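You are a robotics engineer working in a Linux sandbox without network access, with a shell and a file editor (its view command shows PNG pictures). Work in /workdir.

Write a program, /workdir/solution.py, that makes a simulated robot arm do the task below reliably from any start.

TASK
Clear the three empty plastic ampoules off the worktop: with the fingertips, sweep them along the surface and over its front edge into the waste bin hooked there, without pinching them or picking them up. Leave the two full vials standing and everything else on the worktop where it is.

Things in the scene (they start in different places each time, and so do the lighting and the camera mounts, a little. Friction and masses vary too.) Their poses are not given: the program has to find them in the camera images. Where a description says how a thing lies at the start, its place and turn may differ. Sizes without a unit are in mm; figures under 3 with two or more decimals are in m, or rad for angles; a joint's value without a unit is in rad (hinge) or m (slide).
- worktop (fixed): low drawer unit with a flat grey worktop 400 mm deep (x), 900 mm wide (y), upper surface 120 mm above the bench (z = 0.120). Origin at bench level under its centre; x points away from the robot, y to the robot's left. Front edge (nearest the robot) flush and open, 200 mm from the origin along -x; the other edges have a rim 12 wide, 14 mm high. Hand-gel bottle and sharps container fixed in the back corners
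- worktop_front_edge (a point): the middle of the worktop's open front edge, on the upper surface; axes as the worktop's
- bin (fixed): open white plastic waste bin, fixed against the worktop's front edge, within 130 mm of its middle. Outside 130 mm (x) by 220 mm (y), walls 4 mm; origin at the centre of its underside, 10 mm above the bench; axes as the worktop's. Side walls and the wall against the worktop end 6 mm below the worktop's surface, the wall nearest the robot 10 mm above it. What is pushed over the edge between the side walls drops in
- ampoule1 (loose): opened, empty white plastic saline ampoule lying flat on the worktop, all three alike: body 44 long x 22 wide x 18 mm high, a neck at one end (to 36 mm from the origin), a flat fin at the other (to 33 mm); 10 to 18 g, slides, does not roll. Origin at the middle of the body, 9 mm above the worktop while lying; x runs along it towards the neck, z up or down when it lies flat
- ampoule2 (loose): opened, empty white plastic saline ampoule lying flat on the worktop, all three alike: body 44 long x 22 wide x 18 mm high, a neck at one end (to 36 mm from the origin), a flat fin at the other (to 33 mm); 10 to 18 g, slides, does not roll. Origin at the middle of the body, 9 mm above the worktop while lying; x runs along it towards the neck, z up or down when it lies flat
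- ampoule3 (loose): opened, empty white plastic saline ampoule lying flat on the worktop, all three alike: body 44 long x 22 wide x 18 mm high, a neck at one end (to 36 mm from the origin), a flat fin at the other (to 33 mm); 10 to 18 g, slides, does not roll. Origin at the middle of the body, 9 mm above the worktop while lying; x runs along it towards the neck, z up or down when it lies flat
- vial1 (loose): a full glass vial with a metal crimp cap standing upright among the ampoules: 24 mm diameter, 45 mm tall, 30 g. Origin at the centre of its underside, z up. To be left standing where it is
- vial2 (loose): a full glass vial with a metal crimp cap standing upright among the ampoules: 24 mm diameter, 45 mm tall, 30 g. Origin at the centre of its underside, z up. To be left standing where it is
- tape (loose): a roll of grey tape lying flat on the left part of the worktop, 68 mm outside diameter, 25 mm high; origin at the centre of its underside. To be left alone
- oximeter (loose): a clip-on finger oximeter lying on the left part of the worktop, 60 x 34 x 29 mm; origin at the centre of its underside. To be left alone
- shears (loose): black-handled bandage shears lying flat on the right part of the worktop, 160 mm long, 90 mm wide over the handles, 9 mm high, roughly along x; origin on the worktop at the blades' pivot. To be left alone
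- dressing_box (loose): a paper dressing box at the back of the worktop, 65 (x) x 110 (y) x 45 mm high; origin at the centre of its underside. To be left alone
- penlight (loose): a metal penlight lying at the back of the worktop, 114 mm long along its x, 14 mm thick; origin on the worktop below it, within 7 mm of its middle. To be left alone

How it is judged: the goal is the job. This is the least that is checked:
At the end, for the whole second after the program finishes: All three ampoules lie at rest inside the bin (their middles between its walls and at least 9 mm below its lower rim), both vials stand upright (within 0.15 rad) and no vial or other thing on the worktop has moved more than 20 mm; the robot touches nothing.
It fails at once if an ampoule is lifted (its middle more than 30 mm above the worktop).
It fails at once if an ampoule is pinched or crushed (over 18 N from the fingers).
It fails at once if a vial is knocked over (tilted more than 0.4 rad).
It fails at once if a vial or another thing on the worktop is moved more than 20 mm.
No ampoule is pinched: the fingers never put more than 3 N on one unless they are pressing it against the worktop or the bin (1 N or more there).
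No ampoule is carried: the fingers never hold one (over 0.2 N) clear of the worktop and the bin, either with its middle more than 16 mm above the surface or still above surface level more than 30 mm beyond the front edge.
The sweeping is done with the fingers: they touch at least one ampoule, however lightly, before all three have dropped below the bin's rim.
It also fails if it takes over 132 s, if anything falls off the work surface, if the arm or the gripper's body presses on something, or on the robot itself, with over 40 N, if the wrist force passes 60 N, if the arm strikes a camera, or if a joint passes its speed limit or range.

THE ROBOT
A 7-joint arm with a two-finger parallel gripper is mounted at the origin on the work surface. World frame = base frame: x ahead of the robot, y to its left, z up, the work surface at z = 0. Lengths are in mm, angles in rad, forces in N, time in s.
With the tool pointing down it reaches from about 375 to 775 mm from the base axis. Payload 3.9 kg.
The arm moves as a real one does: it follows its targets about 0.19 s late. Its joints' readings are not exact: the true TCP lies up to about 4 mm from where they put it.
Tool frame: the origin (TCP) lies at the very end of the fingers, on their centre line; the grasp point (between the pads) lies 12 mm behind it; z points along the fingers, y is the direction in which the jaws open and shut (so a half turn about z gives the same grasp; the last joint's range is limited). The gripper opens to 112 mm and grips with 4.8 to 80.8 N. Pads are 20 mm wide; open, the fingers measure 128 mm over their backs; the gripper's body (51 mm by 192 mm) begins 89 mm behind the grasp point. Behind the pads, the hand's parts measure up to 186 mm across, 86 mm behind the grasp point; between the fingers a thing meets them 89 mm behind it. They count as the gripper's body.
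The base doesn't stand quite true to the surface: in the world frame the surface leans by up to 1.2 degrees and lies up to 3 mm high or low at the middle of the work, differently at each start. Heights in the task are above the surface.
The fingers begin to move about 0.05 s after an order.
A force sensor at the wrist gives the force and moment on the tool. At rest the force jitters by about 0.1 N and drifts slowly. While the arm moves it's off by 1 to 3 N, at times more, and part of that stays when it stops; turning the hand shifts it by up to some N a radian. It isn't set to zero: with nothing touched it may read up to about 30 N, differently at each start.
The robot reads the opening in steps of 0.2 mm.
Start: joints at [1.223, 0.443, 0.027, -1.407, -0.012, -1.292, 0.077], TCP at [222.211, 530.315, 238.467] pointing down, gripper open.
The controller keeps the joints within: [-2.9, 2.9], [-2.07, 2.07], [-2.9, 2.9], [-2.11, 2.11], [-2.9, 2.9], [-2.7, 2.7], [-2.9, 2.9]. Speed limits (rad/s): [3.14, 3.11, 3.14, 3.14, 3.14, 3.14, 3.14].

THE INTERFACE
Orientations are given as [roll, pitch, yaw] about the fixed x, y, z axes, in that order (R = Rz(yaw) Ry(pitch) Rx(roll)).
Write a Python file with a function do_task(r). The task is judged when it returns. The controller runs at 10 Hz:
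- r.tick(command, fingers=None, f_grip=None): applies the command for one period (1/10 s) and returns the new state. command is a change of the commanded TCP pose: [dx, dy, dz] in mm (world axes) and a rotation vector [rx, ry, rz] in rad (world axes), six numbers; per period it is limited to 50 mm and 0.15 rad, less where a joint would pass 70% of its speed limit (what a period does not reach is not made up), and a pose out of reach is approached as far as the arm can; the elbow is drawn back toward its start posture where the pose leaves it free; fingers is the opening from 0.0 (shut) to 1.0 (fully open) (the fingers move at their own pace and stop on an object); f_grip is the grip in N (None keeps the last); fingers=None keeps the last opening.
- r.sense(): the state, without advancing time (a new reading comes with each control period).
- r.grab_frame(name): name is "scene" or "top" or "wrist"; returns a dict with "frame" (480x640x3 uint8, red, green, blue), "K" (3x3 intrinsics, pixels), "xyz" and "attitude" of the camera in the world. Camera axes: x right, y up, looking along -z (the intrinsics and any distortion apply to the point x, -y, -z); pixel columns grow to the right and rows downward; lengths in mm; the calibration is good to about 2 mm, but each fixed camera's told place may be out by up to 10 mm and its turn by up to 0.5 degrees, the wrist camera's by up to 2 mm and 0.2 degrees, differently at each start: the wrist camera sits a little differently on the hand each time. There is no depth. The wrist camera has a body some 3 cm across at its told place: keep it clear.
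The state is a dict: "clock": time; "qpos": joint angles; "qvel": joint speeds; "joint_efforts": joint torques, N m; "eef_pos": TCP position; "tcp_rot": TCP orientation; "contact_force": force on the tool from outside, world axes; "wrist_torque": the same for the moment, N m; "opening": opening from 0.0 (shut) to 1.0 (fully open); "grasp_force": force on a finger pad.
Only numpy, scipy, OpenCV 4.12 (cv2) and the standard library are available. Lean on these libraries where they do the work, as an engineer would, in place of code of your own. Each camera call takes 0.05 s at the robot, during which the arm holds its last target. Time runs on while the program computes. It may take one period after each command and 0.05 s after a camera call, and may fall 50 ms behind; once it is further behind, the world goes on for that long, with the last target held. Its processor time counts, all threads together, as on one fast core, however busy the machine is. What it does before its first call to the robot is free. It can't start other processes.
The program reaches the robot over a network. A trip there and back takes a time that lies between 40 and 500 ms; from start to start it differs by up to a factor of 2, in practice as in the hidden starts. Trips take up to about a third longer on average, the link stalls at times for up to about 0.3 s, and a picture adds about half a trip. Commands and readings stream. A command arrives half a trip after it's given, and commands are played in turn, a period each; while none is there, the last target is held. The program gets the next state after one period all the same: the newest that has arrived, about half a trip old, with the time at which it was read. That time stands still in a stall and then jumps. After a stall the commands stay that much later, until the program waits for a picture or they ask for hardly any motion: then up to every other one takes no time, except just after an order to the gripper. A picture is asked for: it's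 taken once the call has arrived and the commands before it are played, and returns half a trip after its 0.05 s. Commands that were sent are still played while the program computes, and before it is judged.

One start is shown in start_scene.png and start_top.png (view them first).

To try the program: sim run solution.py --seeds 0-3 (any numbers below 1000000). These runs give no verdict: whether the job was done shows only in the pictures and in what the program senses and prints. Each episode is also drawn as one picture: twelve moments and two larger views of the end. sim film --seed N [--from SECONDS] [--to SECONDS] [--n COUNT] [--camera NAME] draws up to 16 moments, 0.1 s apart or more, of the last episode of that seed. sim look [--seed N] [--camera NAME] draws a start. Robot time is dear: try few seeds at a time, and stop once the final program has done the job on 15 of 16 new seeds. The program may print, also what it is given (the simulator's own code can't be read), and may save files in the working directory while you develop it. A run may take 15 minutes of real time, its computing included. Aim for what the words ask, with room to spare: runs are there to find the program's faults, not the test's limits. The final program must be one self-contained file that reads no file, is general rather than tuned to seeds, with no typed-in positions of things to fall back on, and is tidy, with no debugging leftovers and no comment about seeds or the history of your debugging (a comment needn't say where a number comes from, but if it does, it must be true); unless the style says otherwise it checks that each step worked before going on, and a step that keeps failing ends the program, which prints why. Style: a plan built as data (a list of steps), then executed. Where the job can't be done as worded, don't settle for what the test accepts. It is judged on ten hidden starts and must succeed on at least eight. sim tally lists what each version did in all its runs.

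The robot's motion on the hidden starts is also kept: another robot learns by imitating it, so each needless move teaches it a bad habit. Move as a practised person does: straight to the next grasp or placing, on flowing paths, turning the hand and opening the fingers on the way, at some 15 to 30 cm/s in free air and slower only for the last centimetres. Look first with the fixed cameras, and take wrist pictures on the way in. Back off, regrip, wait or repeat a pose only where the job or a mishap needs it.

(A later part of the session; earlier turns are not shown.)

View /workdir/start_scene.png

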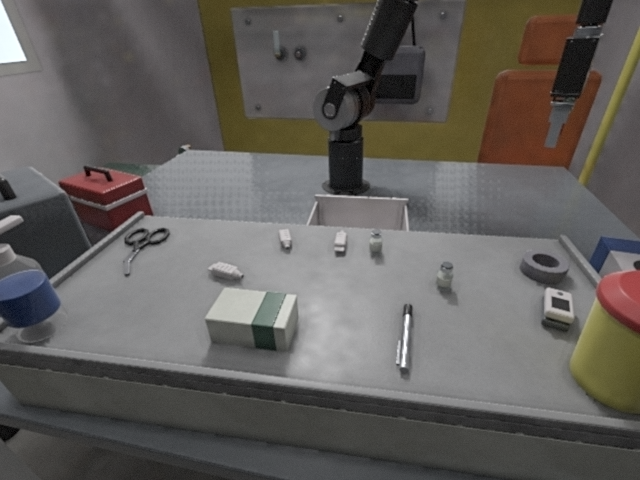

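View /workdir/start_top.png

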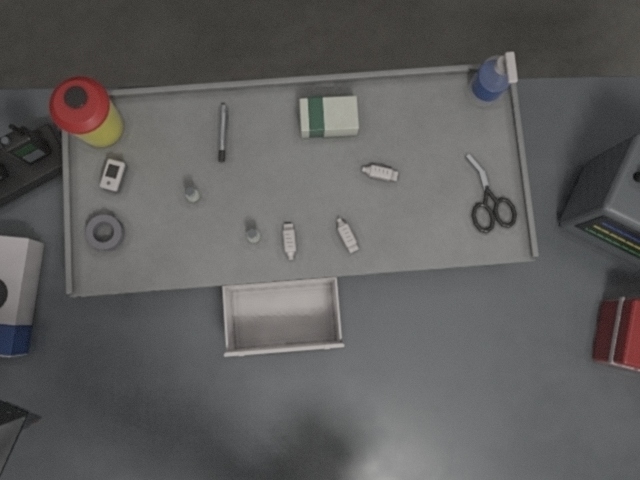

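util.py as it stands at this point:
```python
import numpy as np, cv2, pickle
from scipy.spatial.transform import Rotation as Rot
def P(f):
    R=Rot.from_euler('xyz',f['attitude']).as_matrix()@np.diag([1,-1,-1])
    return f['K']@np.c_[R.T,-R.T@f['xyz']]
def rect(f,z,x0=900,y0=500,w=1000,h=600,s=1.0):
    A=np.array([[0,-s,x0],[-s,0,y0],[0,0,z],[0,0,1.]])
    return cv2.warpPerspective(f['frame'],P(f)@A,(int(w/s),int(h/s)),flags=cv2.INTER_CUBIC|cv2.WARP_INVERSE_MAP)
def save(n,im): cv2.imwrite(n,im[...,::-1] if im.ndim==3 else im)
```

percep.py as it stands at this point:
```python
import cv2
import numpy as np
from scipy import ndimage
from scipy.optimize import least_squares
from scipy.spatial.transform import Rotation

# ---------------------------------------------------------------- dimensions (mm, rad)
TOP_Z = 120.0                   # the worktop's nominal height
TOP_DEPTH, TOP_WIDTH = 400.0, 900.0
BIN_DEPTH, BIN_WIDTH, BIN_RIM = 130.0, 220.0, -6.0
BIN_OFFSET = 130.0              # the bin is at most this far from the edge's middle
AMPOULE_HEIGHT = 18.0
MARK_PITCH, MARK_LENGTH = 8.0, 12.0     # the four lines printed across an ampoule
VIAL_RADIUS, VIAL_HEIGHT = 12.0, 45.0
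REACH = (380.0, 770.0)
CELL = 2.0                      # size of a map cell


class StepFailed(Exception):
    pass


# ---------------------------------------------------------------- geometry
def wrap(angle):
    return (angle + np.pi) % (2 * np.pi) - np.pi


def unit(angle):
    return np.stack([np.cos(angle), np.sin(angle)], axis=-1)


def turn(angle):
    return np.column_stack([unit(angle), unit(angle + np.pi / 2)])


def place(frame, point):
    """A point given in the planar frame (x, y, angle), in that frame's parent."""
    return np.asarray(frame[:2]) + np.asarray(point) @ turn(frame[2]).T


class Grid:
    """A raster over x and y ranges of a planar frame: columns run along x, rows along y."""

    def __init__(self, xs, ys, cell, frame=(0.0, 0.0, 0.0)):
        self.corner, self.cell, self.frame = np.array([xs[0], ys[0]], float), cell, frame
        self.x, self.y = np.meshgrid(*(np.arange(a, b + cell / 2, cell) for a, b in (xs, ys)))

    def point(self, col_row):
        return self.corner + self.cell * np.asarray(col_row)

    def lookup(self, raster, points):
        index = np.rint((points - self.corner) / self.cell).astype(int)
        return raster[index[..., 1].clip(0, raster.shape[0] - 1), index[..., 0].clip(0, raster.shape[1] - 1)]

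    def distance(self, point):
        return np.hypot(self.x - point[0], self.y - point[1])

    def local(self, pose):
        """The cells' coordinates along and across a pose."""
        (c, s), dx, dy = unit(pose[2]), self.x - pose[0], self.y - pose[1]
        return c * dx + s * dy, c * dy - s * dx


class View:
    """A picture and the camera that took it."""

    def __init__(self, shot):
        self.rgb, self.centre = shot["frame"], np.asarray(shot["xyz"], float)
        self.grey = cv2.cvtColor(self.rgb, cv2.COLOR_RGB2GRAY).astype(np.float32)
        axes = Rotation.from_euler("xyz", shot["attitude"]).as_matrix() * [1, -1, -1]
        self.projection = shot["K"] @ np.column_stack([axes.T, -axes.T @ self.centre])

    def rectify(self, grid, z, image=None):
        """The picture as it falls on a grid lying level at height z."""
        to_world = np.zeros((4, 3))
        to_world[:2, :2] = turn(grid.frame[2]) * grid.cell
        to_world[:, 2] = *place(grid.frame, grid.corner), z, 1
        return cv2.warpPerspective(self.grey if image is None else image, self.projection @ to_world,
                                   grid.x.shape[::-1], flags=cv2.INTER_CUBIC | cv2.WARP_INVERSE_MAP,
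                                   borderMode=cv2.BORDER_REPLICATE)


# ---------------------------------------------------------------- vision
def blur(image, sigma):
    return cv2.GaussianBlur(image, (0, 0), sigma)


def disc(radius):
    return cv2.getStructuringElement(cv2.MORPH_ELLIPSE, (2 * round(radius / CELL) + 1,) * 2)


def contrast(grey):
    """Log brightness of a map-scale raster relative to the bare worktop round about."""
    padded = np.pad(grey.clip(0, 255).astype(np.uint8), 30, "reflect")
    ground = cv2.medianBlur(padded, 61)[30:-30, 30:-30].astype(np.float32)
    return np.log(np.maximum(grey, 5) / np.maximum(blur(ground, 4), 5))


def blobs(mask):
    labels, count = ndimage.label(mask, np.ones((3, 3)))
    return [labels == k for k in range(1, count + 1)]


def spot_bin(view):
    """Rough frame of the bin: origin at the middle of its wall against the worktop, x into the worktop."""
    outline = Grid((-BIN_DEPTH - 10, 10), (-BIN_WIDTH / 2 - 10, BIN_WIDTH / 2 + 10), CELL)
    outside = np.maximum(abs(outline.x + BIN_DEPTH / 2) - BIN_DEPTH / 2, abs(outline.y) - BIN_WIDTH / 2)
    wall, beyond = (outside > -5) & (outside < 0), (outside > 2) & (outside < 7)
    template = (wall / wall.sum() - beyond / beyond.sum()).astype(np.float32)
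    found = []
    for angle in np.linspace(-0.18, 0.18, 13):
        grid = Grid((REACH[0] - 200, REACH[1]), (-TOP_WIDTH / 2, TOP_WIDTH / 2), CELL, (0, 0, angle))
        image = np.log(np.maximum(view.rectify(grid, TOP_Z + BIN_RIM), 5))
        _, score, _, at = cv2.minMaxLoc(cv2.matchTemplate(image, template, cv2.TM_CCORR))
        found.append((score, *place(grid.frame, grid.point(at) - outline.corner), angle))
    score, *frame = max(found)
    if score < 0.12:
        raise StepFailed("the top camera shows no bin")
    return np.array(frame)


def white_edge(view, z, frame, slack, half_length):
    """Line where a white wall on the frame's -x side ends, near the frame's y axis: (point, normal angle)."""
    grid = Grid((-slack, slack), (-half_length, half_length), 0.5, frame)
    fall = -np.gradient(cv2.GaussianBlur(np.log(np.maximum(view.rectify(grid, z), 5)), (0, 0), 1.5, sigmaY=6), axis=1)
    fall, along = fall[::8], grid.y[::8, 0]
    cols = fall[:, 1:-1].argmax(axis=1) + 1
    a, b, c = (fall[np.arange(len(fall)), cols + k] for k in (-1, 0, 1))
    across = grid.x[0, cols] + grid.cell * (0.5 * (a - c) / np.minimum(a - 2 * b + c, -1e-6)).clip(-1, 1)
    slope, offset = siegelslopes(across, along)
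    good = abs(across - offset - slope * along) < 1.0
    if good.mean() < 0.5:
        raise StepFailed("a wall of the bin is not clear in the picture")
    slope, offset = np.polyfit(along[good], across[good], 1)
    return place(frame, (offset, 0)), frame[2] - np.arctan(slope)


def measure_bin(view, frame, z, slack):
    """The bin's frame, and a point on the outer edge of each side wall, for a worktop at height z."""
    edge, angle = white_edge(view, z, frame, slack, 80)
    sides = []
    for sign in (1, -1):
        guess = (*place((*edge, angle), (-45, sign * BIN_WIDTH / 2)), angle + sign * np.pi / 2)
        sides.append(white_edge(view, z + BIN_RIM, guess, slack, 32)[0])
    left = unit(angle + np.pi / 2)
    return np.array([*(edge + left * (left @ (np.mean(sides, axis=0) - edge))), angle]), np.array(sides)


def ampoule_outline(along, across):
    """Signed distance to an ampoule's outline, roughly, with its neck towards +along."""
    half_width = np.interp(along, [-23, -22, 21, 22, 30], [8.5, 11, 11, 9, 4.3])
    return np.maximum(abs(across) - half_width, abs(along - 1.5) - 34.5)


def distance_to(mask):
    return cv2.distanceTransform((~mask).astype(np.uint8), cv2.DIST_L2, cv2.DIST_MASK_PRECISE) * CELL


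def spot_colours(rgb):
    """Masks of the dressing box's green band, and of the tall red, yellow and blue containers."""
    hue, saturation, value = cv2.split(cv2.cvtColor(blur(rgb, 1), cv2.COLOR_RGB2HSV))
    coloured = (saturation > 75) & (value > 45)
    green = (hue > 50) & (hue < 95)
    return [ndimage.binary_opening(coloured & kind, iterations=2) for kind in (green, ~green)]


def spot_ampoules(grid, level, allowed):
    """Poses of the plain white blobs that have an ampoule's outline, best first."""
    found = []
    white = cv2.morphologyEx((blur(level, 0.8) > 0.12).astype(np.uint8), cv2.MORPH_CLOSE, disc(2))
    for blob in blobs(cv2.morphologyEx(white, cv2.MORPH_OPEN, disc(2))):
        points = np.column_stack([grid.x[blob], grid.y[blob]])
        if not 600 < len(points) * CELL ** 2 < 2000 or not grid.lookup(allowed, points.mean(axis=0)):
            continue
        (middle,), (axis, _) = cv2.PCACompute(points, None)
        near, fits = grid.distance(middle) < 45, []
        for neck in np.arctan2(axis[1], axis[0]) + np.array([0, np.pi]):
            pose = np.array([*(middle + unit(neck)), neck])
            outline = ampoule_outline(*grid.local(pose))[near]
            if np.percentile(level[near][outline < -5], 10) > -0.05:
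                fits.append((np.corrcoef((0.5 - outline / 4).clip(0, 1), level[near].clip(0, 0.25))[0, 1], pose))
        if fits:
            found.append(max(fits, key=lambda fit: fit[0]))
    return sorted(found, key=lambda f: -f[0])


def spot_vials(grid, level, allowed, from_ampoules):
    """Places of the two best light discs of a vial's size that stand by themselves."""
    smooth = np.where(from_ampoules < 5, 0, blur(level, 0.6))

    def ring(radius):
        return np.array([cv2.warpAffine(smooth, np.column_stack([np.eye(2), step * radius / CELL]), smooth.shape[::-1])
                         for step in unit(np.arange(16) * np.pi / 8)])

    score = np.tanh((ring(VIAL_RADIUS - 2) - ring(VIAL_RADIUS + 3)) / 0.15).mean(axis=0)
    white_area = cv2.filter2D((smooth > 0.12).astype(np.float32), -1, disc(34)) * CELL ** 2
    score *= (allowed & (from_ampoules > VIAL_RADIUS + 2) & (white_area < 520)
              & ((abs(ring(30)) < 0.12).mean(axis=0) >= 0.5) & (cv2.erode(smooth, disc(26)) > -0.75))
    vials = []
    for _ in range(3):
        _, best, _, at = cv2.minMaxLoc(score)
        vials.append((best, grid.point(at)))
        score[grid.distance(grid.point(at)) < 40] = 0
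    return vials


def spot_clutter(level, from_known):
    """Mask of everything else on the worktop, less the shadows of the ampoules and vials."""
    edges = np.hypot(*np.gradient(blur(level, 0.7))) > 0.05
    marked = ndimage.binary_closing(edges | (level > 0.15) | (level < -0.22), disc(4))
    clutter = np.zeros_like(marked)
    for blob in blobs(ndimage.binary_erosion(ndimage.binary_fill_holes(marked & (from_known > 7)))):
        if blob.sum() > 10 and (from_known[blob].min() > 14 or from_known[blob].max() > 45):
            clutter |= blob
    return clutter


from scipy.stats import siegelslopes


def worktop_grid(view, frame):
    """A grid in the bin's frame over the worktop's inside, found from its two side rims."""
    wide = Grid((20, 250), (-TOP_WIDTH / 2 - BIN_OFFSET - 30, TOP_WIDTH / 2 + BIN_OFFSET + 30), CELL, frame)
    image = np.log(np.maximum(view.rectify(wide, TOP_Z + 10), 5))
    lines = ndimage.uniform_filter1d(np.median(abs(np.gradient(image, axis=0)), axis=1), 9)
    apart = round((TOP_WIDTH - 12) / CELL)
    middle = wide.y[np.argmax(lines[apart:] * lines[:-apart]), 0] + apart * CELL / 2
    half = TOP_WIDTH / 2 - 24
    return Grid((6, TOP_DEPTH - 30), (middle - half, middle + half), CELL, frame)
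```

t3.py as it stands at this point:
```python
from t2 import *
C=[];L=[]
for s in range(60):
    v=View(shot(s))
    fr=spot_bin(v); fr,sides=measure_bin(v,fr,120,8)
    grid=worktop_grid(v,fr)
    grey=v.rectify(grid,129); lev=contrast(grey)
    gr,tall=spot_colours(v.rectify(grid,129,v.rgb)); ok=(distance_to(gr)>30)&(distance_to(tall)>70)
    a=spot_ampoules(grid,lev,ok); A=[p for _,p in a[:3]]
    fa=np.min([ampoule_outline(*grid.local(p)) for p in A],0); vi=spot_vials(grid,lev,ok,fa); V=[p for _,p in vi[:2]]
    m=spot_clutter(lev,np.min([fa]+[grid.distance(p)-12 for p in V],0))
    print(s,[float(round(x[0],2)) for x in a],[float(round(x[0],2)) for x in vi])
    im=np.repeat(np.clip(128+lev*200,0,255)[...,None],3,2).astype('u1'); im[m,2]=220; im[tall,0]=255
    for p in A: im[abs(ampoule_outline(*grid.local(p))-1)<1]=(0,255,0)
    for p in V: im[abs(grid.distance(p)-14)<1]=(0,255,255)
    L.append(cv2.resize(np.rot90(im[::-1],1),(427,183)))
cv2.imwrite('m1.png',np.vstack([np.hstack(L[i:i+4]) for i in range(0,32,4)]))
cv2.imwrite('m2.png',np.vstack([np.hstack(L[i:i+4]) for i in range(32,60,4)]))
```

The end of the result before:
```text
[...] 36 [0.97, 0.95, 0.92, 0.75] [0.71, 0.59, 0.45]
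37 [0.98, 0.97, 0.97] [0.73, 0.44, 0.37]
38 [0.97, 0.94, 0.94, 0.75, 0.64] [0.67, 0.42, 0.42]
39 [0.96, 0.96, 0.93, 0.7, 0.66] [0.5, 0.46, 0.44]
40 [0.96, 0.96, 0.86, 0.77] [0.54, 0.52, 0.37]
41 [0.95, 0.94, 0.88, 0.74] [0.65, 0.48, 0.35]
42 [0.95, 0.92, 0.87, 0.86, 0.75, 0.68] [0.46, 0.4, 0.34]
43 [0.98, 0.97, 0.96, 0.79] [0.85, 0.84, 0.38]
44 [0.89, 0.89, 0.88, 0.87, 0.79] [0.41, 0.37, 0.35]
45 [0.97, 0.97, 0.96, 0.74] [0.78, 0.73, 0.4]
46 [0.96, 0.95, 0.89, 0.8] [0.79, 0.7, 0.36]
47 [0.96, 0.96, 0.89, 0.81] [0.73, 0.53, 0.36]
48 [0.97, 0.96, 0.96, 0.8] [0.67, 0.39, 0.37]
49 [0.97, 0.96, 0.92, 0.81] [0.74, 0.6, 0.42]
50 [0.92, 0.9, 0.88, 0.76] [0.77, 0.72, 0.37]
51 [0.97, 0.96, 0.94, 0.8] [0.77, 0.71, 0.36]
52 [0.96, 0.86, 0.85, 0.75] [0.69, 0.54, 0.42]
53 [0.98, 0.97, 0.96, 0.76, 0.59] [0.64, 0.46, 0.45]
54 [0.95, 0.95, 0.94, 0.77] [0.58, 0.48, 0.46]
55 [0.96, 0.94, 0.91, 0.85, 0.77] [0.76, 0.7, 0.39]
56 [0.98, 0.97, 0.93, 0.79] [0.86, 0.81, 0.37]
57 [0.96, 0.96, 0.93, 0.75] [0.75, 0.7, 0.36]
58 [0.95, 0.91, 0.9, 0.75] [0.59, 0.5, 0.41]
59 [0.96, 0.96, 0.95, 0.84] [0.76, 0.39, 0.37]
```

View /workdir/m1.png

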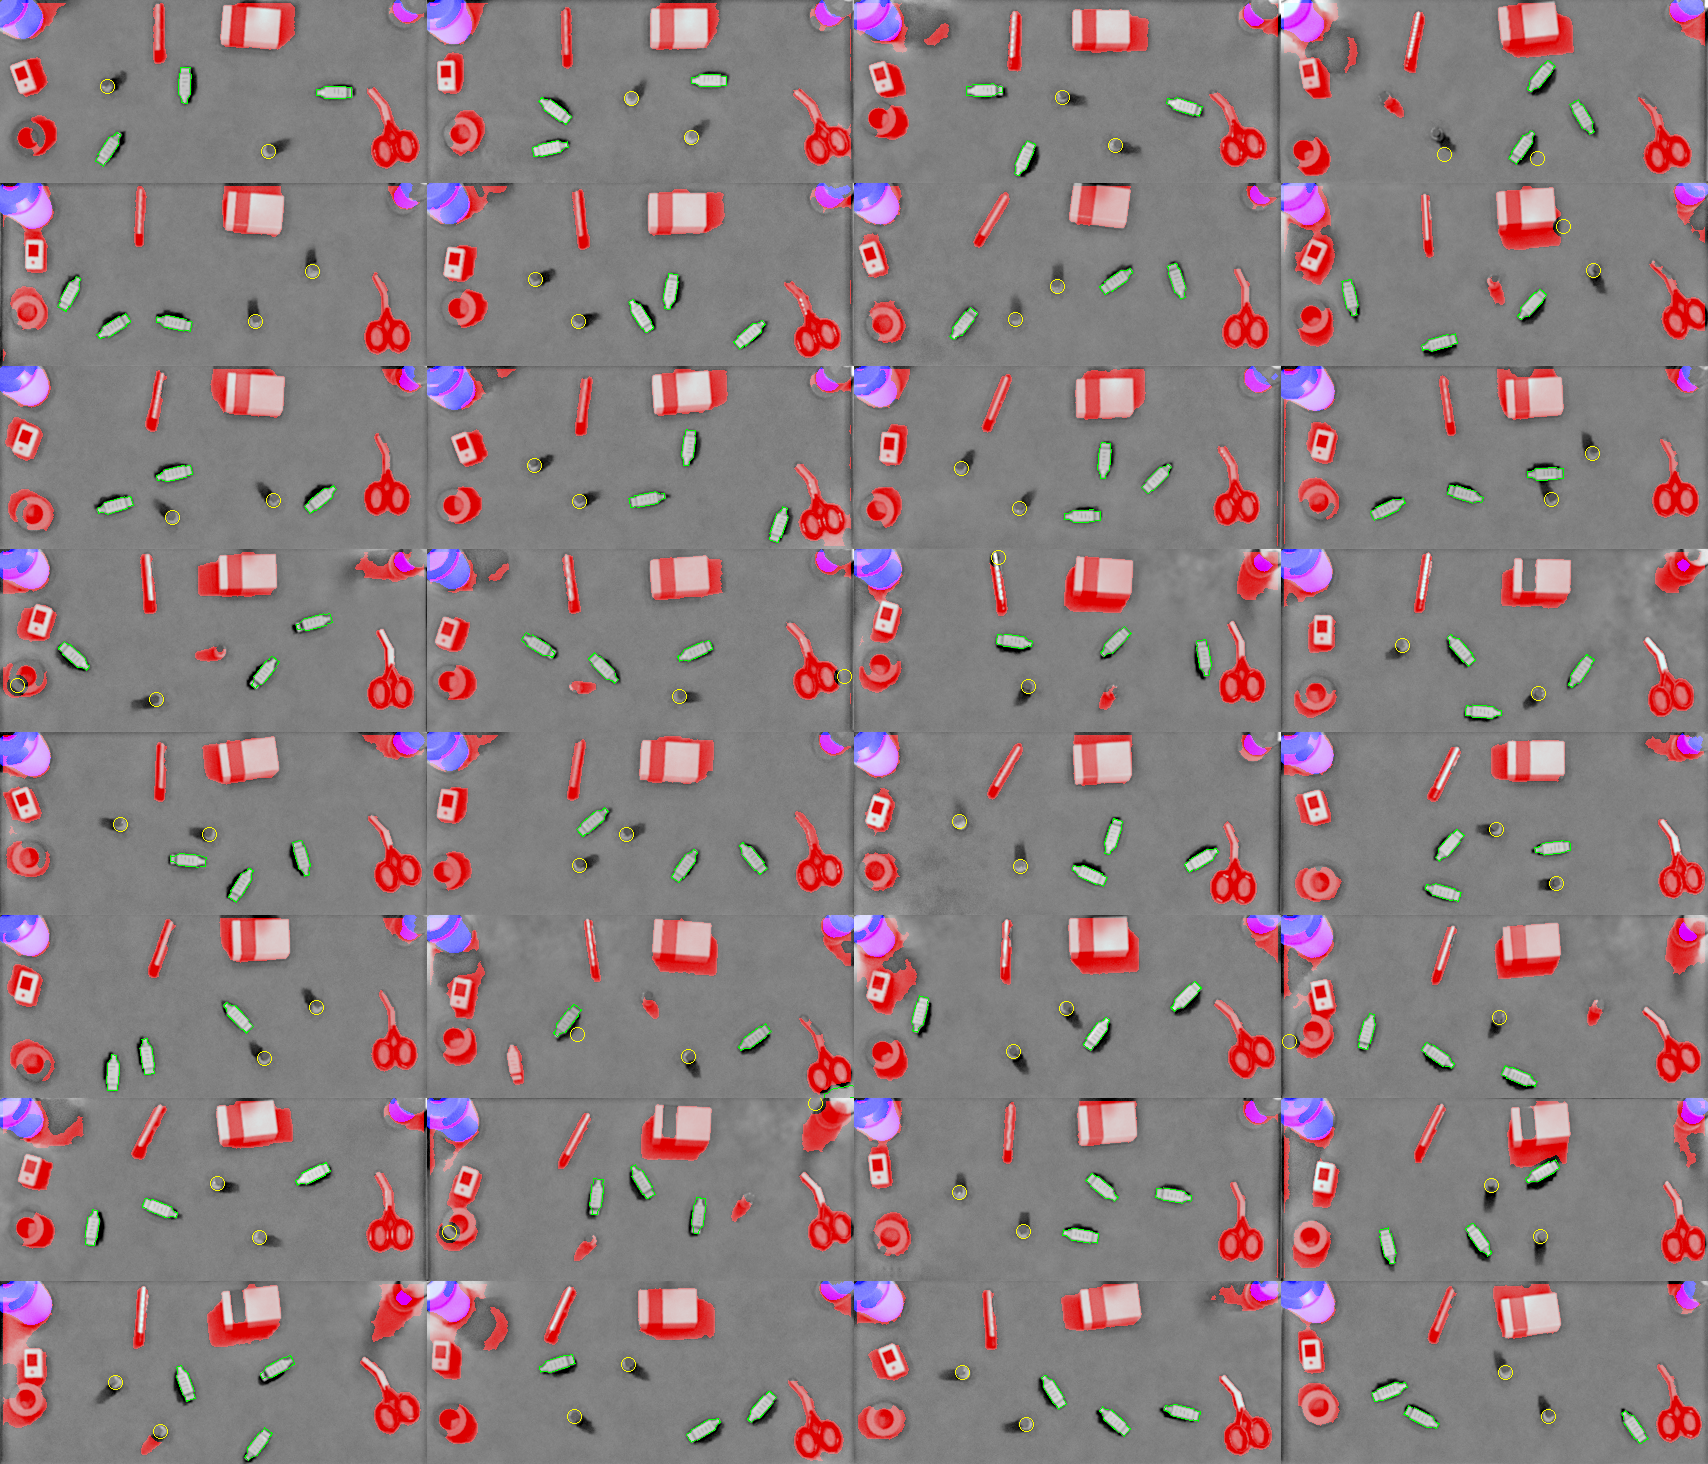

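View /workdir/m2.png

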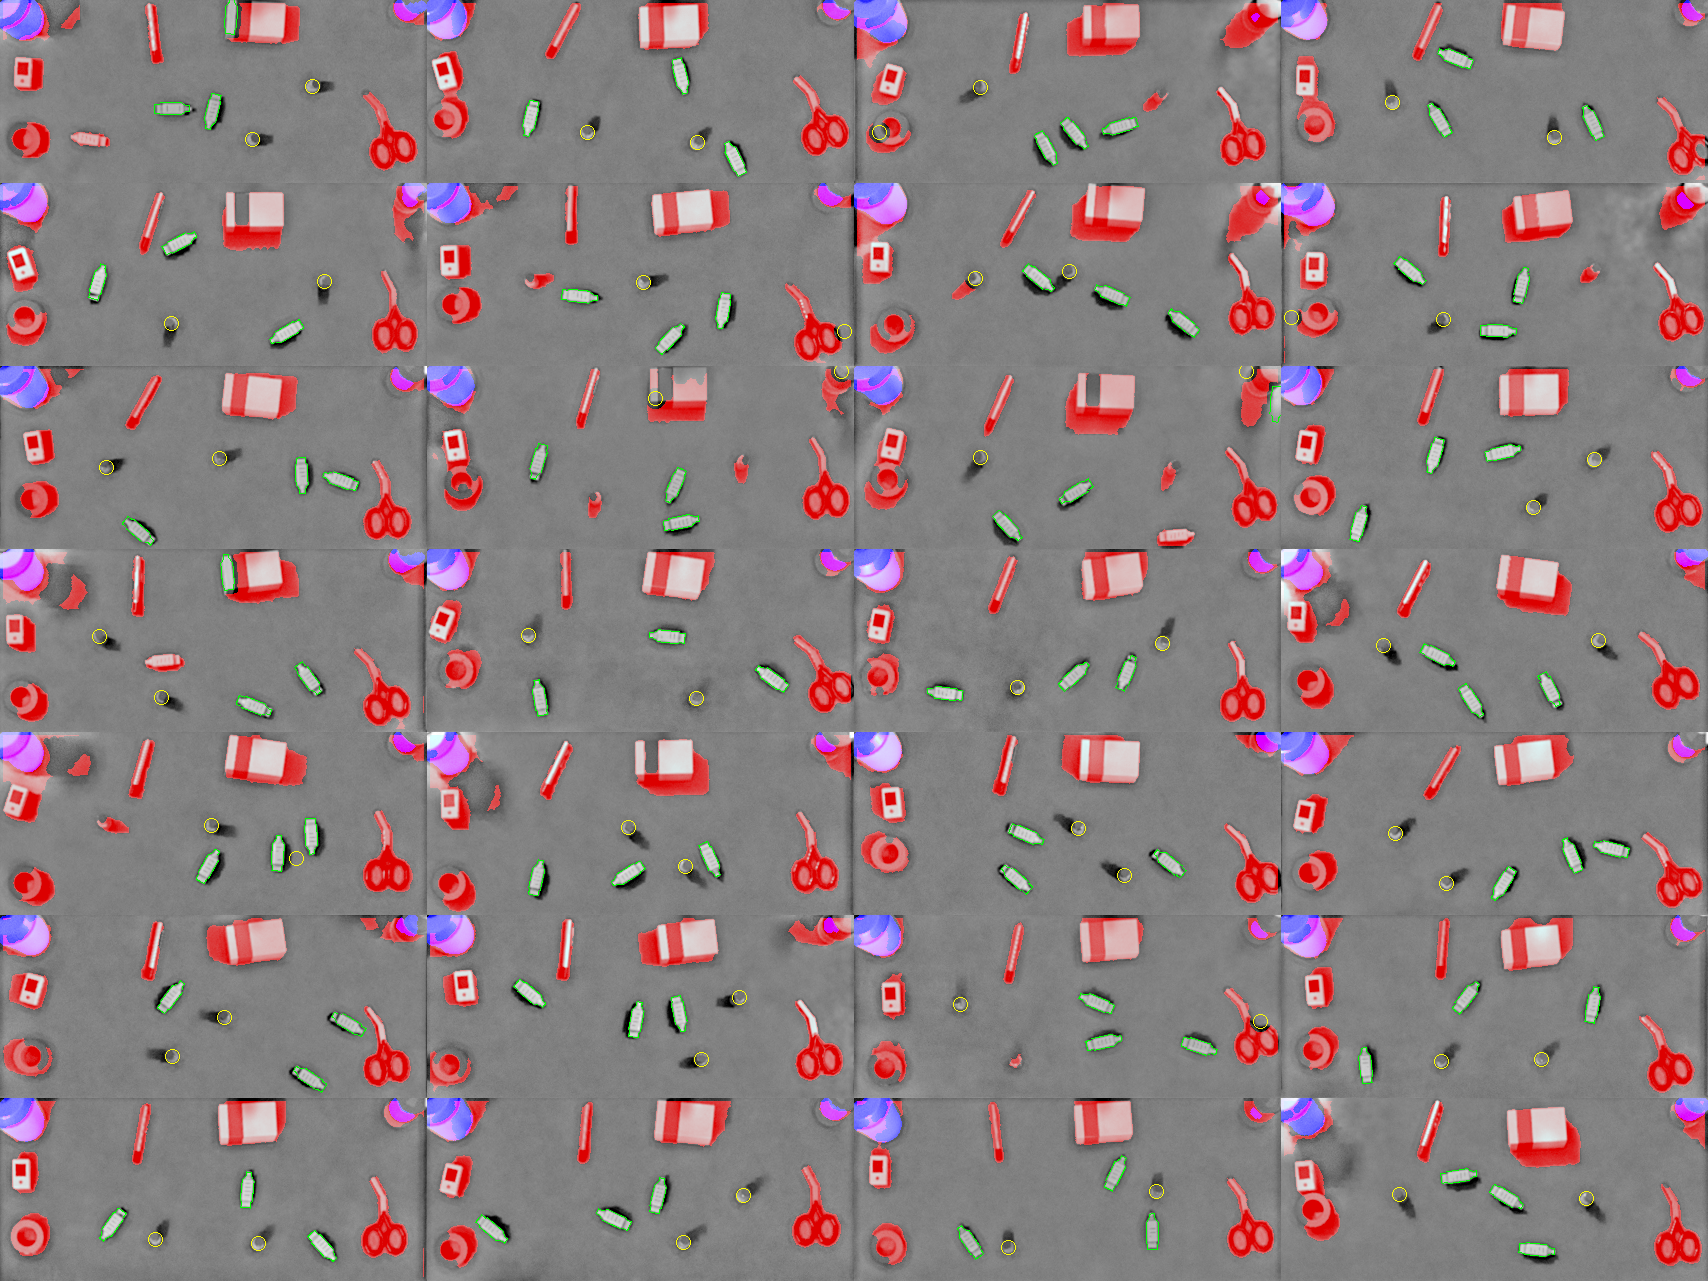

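```bash
cd /workdir; python3 - <<'E'
s=open('percep.py').read()
a=s.index('def spot_colours'); b=s.index('def spot_ampoules')
s=s[:a]+s[b:]
a=s.index('def spot_vials'); b=s.index('from scipy.stats')
s=s[:a]+'''def marked(level, keep):
    """Filled mask of whatever differs from the bare worktop, shadows included."""
    edges = np.hypot(*np.gradient(blur(level, 0.7))) > 0.035
    mask = ndimage.binary_closing(edges | (level > 0.15) | (level < -0.22), disc(4))
    return ndimage.binary_erosion(ndimage.binary_fill_holes(mask & keep))


def spot_vials(grid, level, allowed, from_ampoules):
    """Places of the two vials: each shows as a thin light ring that is not part of anything large."""
    smooth = np.where(from_ampoules < 5, 0, blur(level, 0.4))
    ridge = cv2.morphologyEx(smooth, cv2.MORPH_TOPHAT, disc(4)) * (from_ampoules > 10)

    def ring(image, radius):
        return np.array([cv2.warpAffine(image, np.column_stack([np.eye(2), step * radius / CELL]), image.shape[::-1])
                         for step in unit(np.arange(24) * np.pi / 12)])

    lighter = np.tanh((ring(smooth, VIAL_RADIUS - 2) - ring(smooth, VIAL_RADIUS + 3)) / 0.15).mean(axis=0)
    rim = np.tanh(ring(ridge, VIAL_RADIUS - 2) / 0.1).mean(axis=0)
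    score = np.sqrt(rim * lighter.clip(0)) * (allowed & (from_ampoules > VIAL_RADIUS + 2))
    for blob in blobs(marked(level, from_ampoules > 16)):
        if blob.sum() * CELL ** 2 > 2300:
            score[distance_to(blob) < 10] *= 0.4
    vials = []
    for _ in range(3):
        _, best, _, at = cv2.minMaxLoc(score)
        vials.append((best, grid.point(at)))
        score[grid.distance(grid.point(at)) < 40] = 0
    return vials


def spot_clutter(level, from_known):
    """Mask of everything else on the worktop, less the shadows of the ampoules and vials."""
    clutter = np.zeros(level.shape, bool)
    for blob in blobs(marked(level, from_known > 7)):
        if blob.sum() > 10 and (from_known[blob].min() > 14 or from_known[blob].max() > 55):
            clutter |= blob
    return clutter


'''+s[b:]
open('percep.py','w').write(s)
s=open('t3.py').read()
s=s.replace("gr,tall=spot_colours(v.rectify(grid,129,v.rgb)); ok=(distance_to(gr)>30)&(distance_to(tall)>70)","ok=(grid.x<265)&(abs(grid.y-grid.y.mean())<350)").replace("; im[tall,0]=255","")
s=s.replace("for x in vi])","for x in vi],'A',round(max(p[0] for p in A)),round(max(abs(p[1]-grid.y.mean()) for p in A)),'V',round(max(p[0] for p in V)),round(max(abs(p[1]-grid.y.mean()) for p in V)))")
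open('t3.py','w').write(s)
E
python3 t3.py
```

View /workdir/m1.png

View /workdir/m2.png

```text
0 [0.97, 0.95, 0.94] [0.71, 0.51, 0.21] A 202 243 V 200 214
1 [0.97, 0.97, 0.97] [0.79, 0.78, 0.22] A 210 182 V 174 102
2 [0.97, 0.96, 0.89] [0.7, 0.63, 0.24] A 190 234 V 178 96
3 [0.95, 0.95, 0.94] [0.42, 0.23, 0.22] A 219 177 V 104 308
4 [0.96, 0.96, 0.96] [0.75, 0.62, 0.23] A 149 287 V 196 200
5 [0.98, 0.97, 0.97] [0.61, 0.61, 0.22] A 155 218 V 178 210
6 [0.96, 0.95, 0.94] [0.64, 0.62, 0.23] A 175 220 V 164 104
7 [0.95, 0.95, 0.92] [0.46, 0.46, 0.25] A 143 288 V 196 198
8 [0.97, 0.97, 0.95] [0.77, 0.6, 0.22] A 156 214 V 102 120
9 [0.97, 0.96, 0.94] [0.64, 0.57, 0.25] A 209 277 V 172 214
10 [0.96, 0.95, 0.95] [0.62, 0.59, 0.24] A 183 179 V 166 214
11 [0.95, 0.94, 0.93] [0.6, 0.55, 0.24] A 155 214 V 198 198
12 [0.97, 0.87, 0.86] [0.65, 0.52, 0.22] A 224 279 V 166 114
13 [0.95, 0.95, 0.87] [0.57, 0.4, 0.24] A 178 205 V 96 132
14 [0.95, 0.93, 0.92] [0.48, 0.34, 0.22] A 186 273 V 96 90
15 [0.97, 0.96, 0.94, 0.69] [0.59, 0.55, 0.24] A 169 173 V 178 184
16 [0.95, 0.94, 0.88] [0.68, 0.58, 0.2] A 120 177 V 186 186
17 [0.97, 0.94, 0.94] [0.59, 0.56, 0.21] A 191 225 V 166 122
18 [0.98, 0.97, 0.96] [0.72, 0.68, 0.26] A 162 268 V 192 218
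19 [0.97, 0.96, 0.95] [0.7, 0.63, 0.22] A 144 118 V 176 124
20 [0.98, 0.97, 0.96] [0.65, 0.59, 0.24] A 166 201 V 188 208
21 [0.93, 0.88, 0.85] [0.46, 0.23, 0.22] A 160 254 V 88 344
22 [0.98, 0.97, 0.95] [0.68, 0.5, 0.22] A 208 295 V 184 108
23 [0.96, 0.96, 0.93] [0.48, 0.44, 0.25] A 137 255 V 188 206
24 [0.98, 0.97, 0.96] [0.7, 0.69, 0.22] A 218 242 V 200 92
25 [0.91, 0.87, 0.86] [0.41, 0.39, 0.21] A 203 116 V 170 216
26 [0.97, 0.97, 0.97] [0.73, 0.72, 0.22] A 192 211 V 182 216
27 [0.96, 0.96, 0.95] [0.61, 0.55, 0.26] A 223 213 V 194 92
28 [0.95, 0.95, 0.85] [0.69, 0.62, 0.21] A 198 128 V 170 198
29 [0.98, 0.97, 0.94] [0.48, 0.47, 0.22] A 205 242 V 204 132
30 [0.97, 0.97, 0.95, 0.68] [0.75, 0.7, 0.25] A 149 231 V 188 210
31 [0.98, 0.96, 0.95] [0.72, 0.71, 0.24] A 150 280 V 188 108
32 [0.93, 0.89, 0.83] [0.71, 0.66, 0.23] A 153 253 V 200 200
33 [0.98, 0.97, 0.97] [0.75, 0.74, 0.22] A 220 220 V 104 114
34 [0.95, 0.95, 0.92, 0.68] [0.49, 0.32, 0.2] A 118 106 V 198 190
35 [0.98, 0.97, 0.96] [0.71, 0.69, 0.21] A 255 196 V 166 204
36 [0.97, 0.95, 0.92] [0.67, 0.51, 0.21] A 251 231 V 174 224
37 [0.98, 0.97, 0.97] [0.6, 0.52, 0.3] A 145 165 V 174 220
38 [0.97, 0.94, 0.94, 0.64] [0.63, 0.5, 0.2] A 181 233 V 194 186
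39 [0.96, 0.96, 0.93, 0.66] [0.5, 0.4, 0.21] A 195 169 V 202 204
40 [0.96, 0.96, 0.86] [0.47, 0.45, 0.23] A 153 255 V 186 214
41 [0.95, 0.94, 0.88] [0.37, 0.34, 0.23] A 181 204 V 180 204
42 [0.95, 0.87, 0.86] [0.42, 0.25, 0.21] A 120 221 V 188 212
43 [0.98, 0.97, 0.96] [0.7, 0.66, 0.21] A 198 271 V 184 202
44 [0.89, 0.89, 0.87] [0.46, 0.43, 0.22] A 148 190 V 196 228
45 [0.97, 0.97, 0.96] [0.73, 0.66, 0.21] A 196 263 V 198 224
46 [0.96, 0.95, 0.89] [0.84, 0.59, 0.22] A 122 244 V 182 190
47 [0.96, 0.96, 0.89] [0.67, 0.47, 0.23] A 158 114 V 188 222
48 [0.97, 0.96, 0.96] [0.65, 0.38, 0.24] A 164 195 V 192 222
49 [0.97, 0.96, 0.92] [0.66, 0.59, 0.24] A 117 207 V 180 90
50 [0.92, 0.9, 0.88] [0.72, 0.65, 0.23] A 165 205 V 178 114
51 [0.97, 0.96, 0.94] [0.72, 0.67, 0.2] A 137 235 V 168 198
52 [0.96, 0.86, 0.85] [0.69, 0.62, 0.23] A 207 271 V 166 82
53 [0.98, 0.97, 0.96] [0.65, 0.47, 0.22] A 214 221 V 204 192
54 [0.95, 0.95, 0.94] [0.53, 0.51, 0.24] A 195 263 V 194 216
55 [0.96, 0.94, 0.91] [0.62, 0.62, 0.23] A 206 258 V 82 106
56 [0.98, 0.97, 0.93] [0.78, 0.72, 0.23] A 186 218 V 88 116
57 [0.96, 0.96, 0.93] [0.65, 0.59, 0.21] A 174 297 V 174 204
58 [0.95, 0.91, 0.9] [0.57, 0.54, 0.2] A 220 195 V 184 178
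59 [0.96, 0.96, 0.95] [0.67, 0.43, 0.21] A 215 83 V 178 190
```

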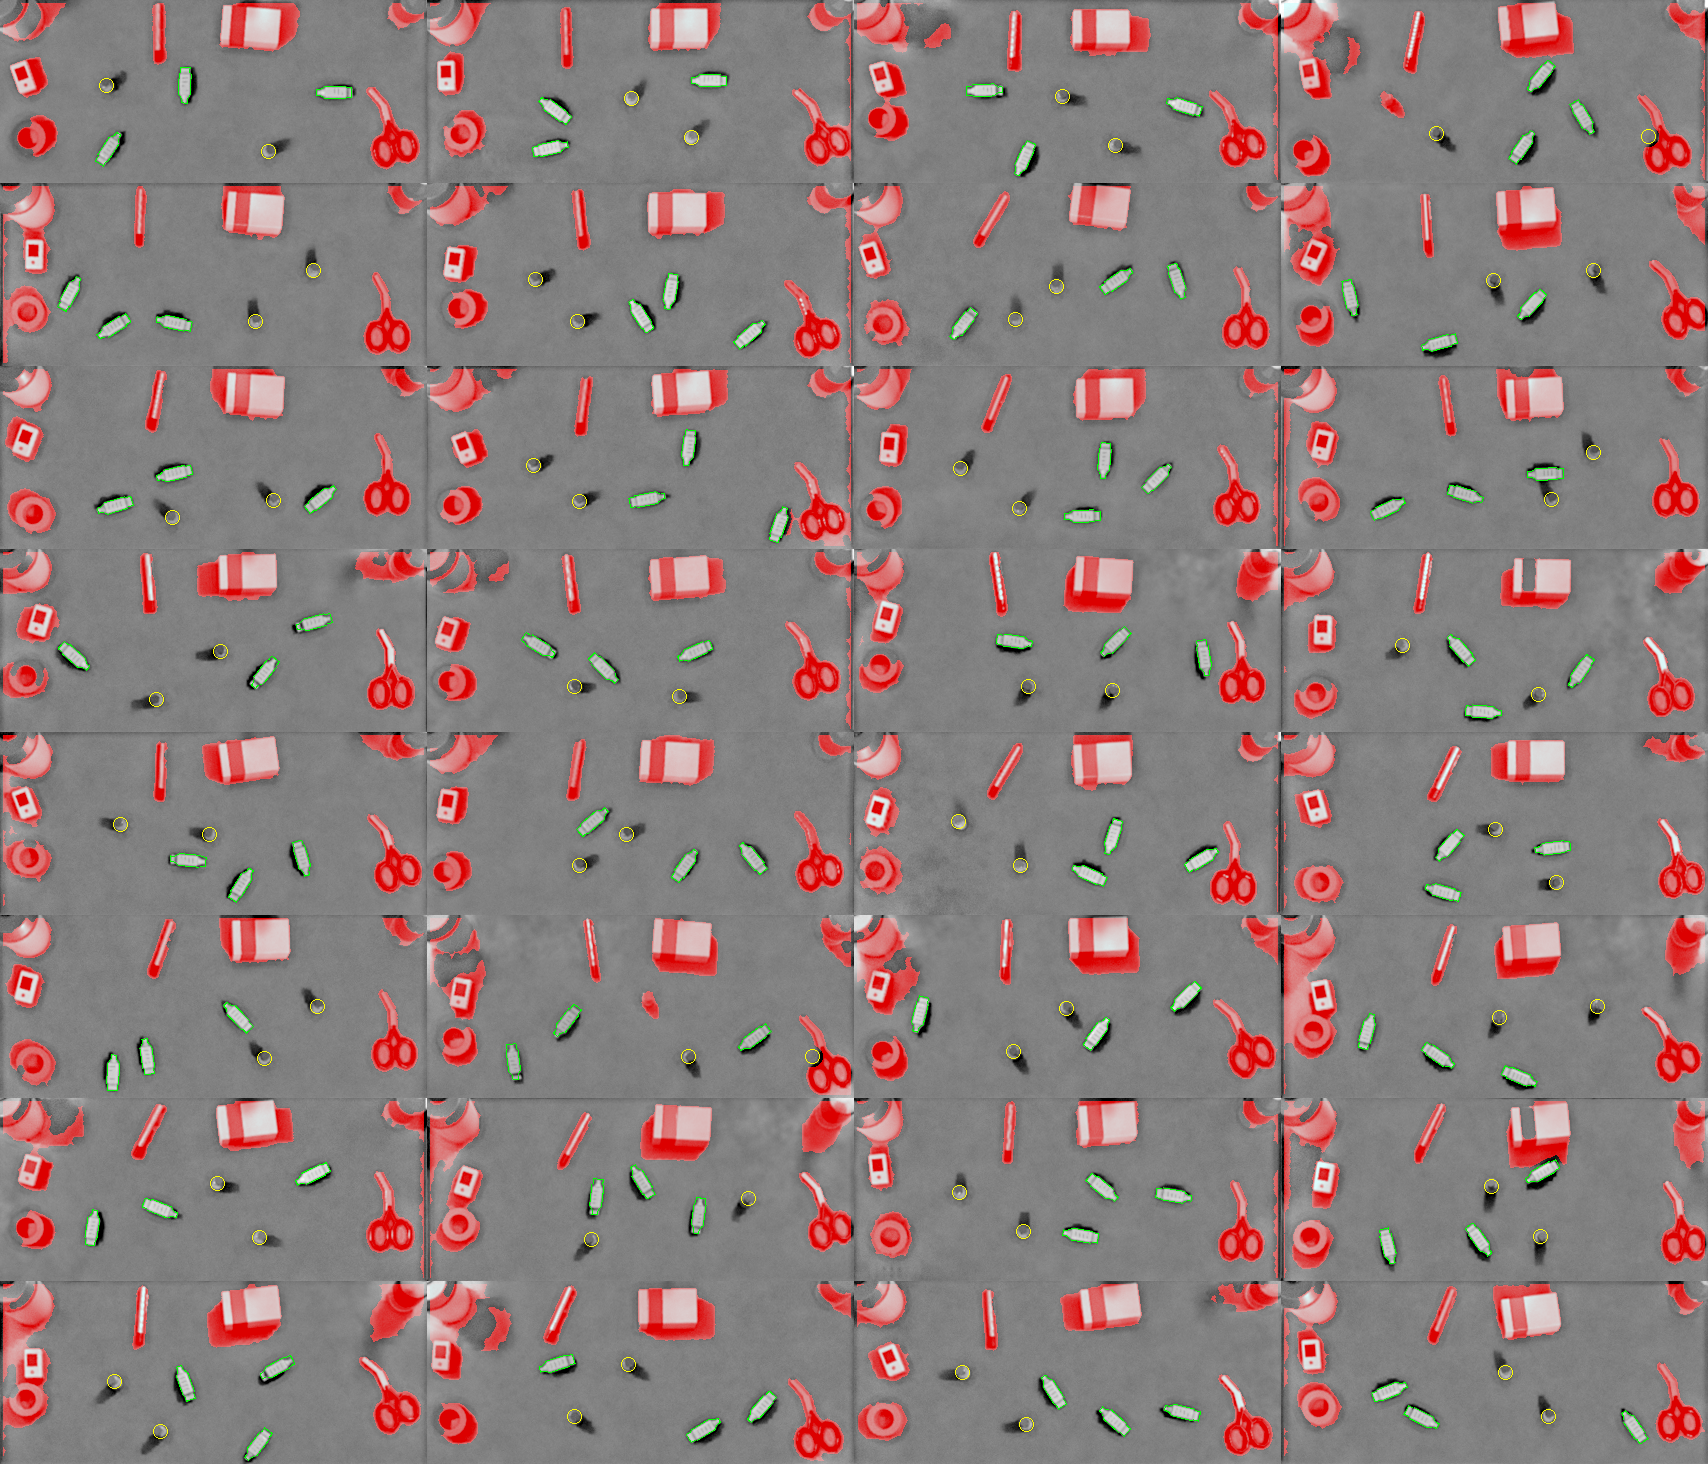

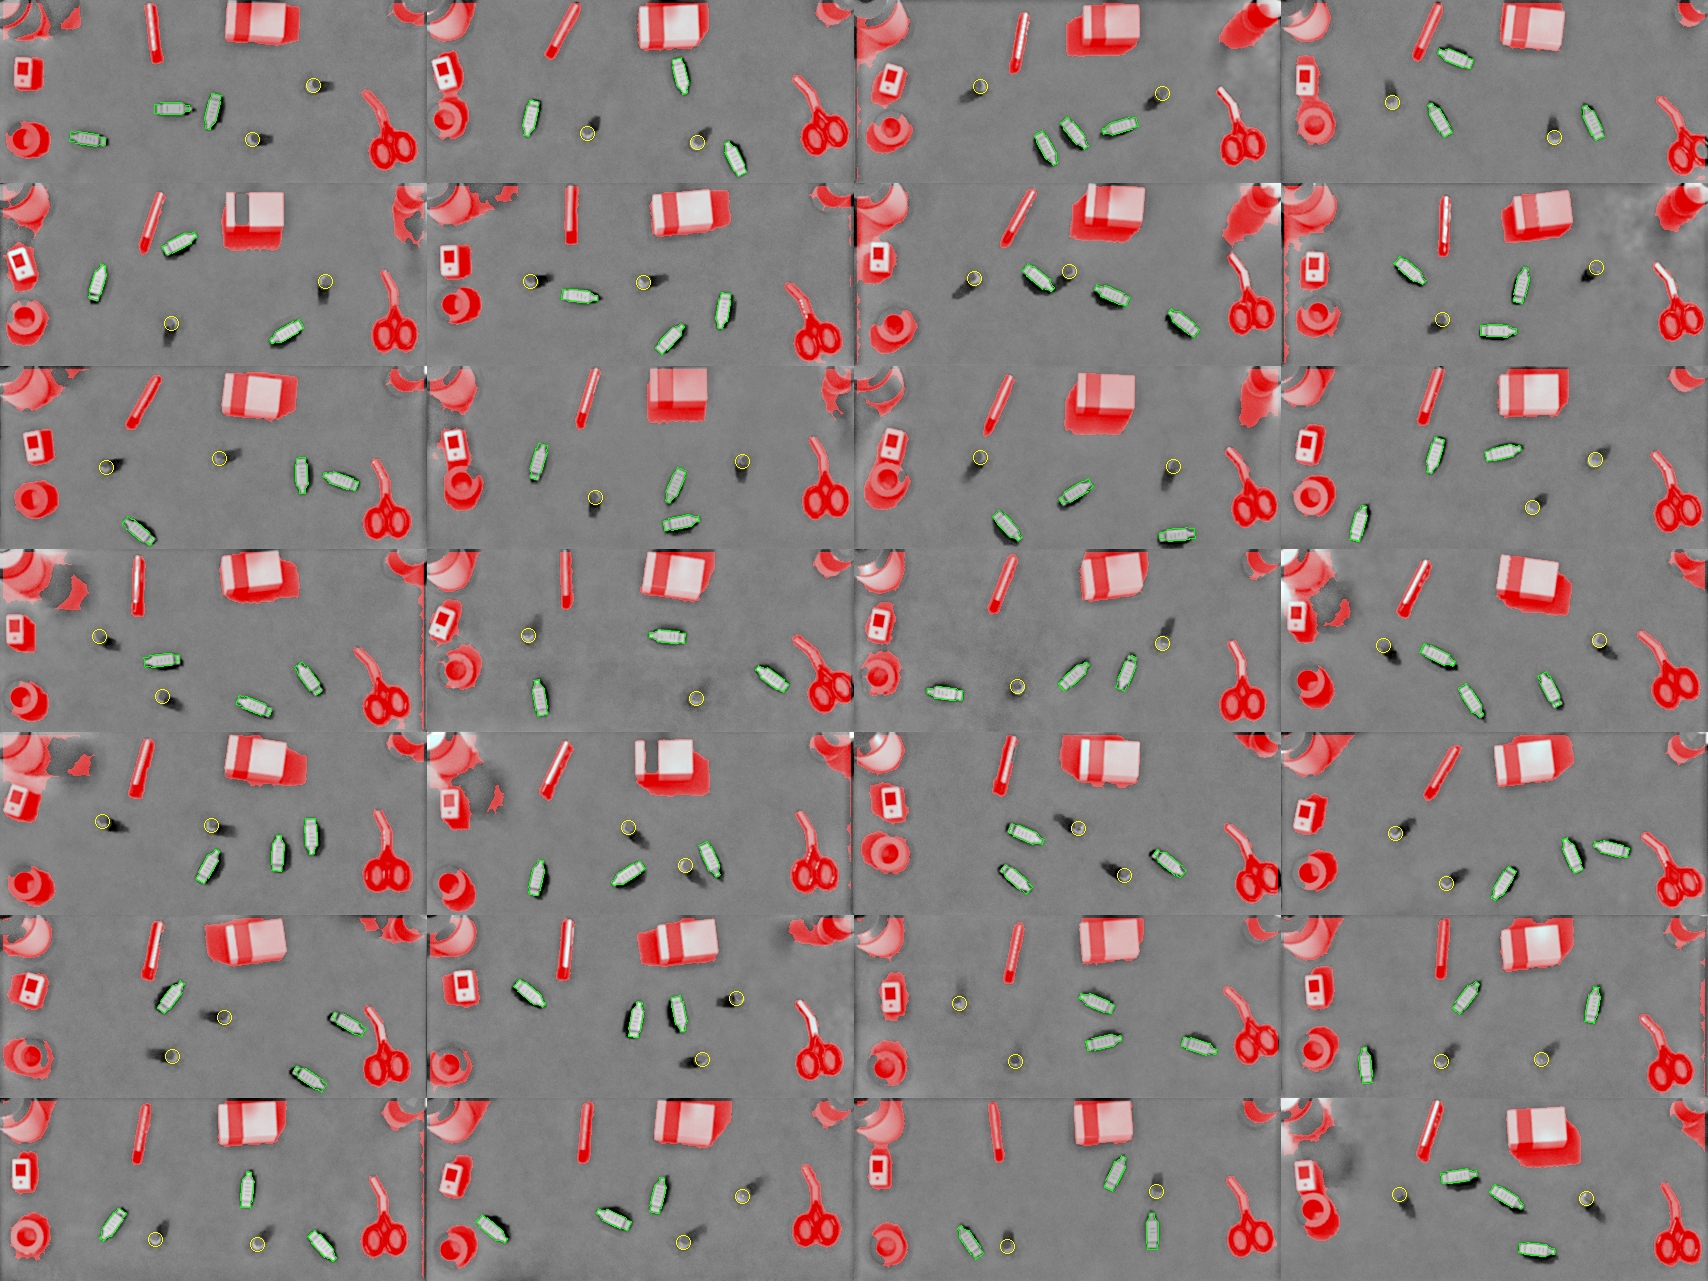

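```bash
cd /workdir; python3 - <<'E'
from util import *
from scipy.optimize import least_squares
log,pics=pickle.load(open('ex0.pkl','rb'))
q=np.array([l[2]['qpos'] for l in log]); p=np.array([l[2]['eef_pos'] for l in log]); yaw=np.array([l[2]['tcp_rot'][2] for l in log])
r=np.hypot(p[:,0],p[:,1])
print(q.min(0).round(2),q.max(0).round(2))
e=q[:,6]+yaw-np.arctan2(p[:,1],p[:,0]); print('q7 resid',e.min(),e.max())
A=np.c_[np.sin(q[:,1]),np.cos(q[:,1]),np.sin(q[:,1]-q[:,3]),np.cos(q[:,1]-q[:,3]),np.ones(len(q))]
for v in (r,p[:,2]):
    c=np.linalg.lstsq(A,v,rcond=None)[0]; print(c.round(1),(A@c-v).std())
for i in range(0,len(q),25): print(r[i].round(),p[i,2].round(),q[i].round(2))
E
```

```text
[-0.31  0.28 -0.3  -1.69 -0.21 -1.45 -0.93] [ 1.22  0.78  0.33 -0.99  0.18 -1.01  1.3 ]
q7 resid -0.07426350256855163 0.18192648846310344
[ 341.8 -252.   670.1  -72.7   -9.6] 7.90284424202445
[  86.   620.8  -97.1  408.2 -151.8] 3.909937409332138
575.0 238.0 [ 1.22  0.44  0.03 -1.41 -0.01 -1.29  0.08]
583.0 301.0 [ 0.72  0.45 -0.09 -1.24  0.04 -1.45  0.04]
576.0 210.0 [ 0.49  0.49 -0.1  -1.43  0.05 -1.23  0.09]
575.0 133.0 [ 0.34  0.55 -0.07 -1.54  0.04 -1.05  0.26]
575.0 125.0 [ 0.31  0.55 -0.02 -1.56  0.01 -1.03  0.29]
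645.0 191.0 [ 0.06  0.59  0.21 -1.29 -0.12 -1.27 -0.93]
609.0 200.0 [-0.11  0.57 -0.12 -1.33  0.07 -1.25  0.07]
560.0 135.0 [-0.1   0.56 -0.23 -1.55  0.14 -1.05  1.2 ]
560.0 125.0 [-0.19  0.54 -0.1  -1.59  0.06 -1.02  1.26]
560.0 194.0 [-0.23  0.46 -0.04 -1.52  0.02 -1.17  1.3 ]
703.0 139.0 [-0.27  0.75  0.27 -1.15 -0.19 -1.27 -0.01]
702.0 127.0 [-0.21  0.77  0.16 -1.14 -0.12 -1.24 -0.06]
701.0 135.0 [-0.2   0.77  0.13 -1.11 -0.09 -1.27 -0.07]
529.0 222.0 [ 0.2   0.35  0.07 -1.59 -0.03 -1.2   0.27]
```

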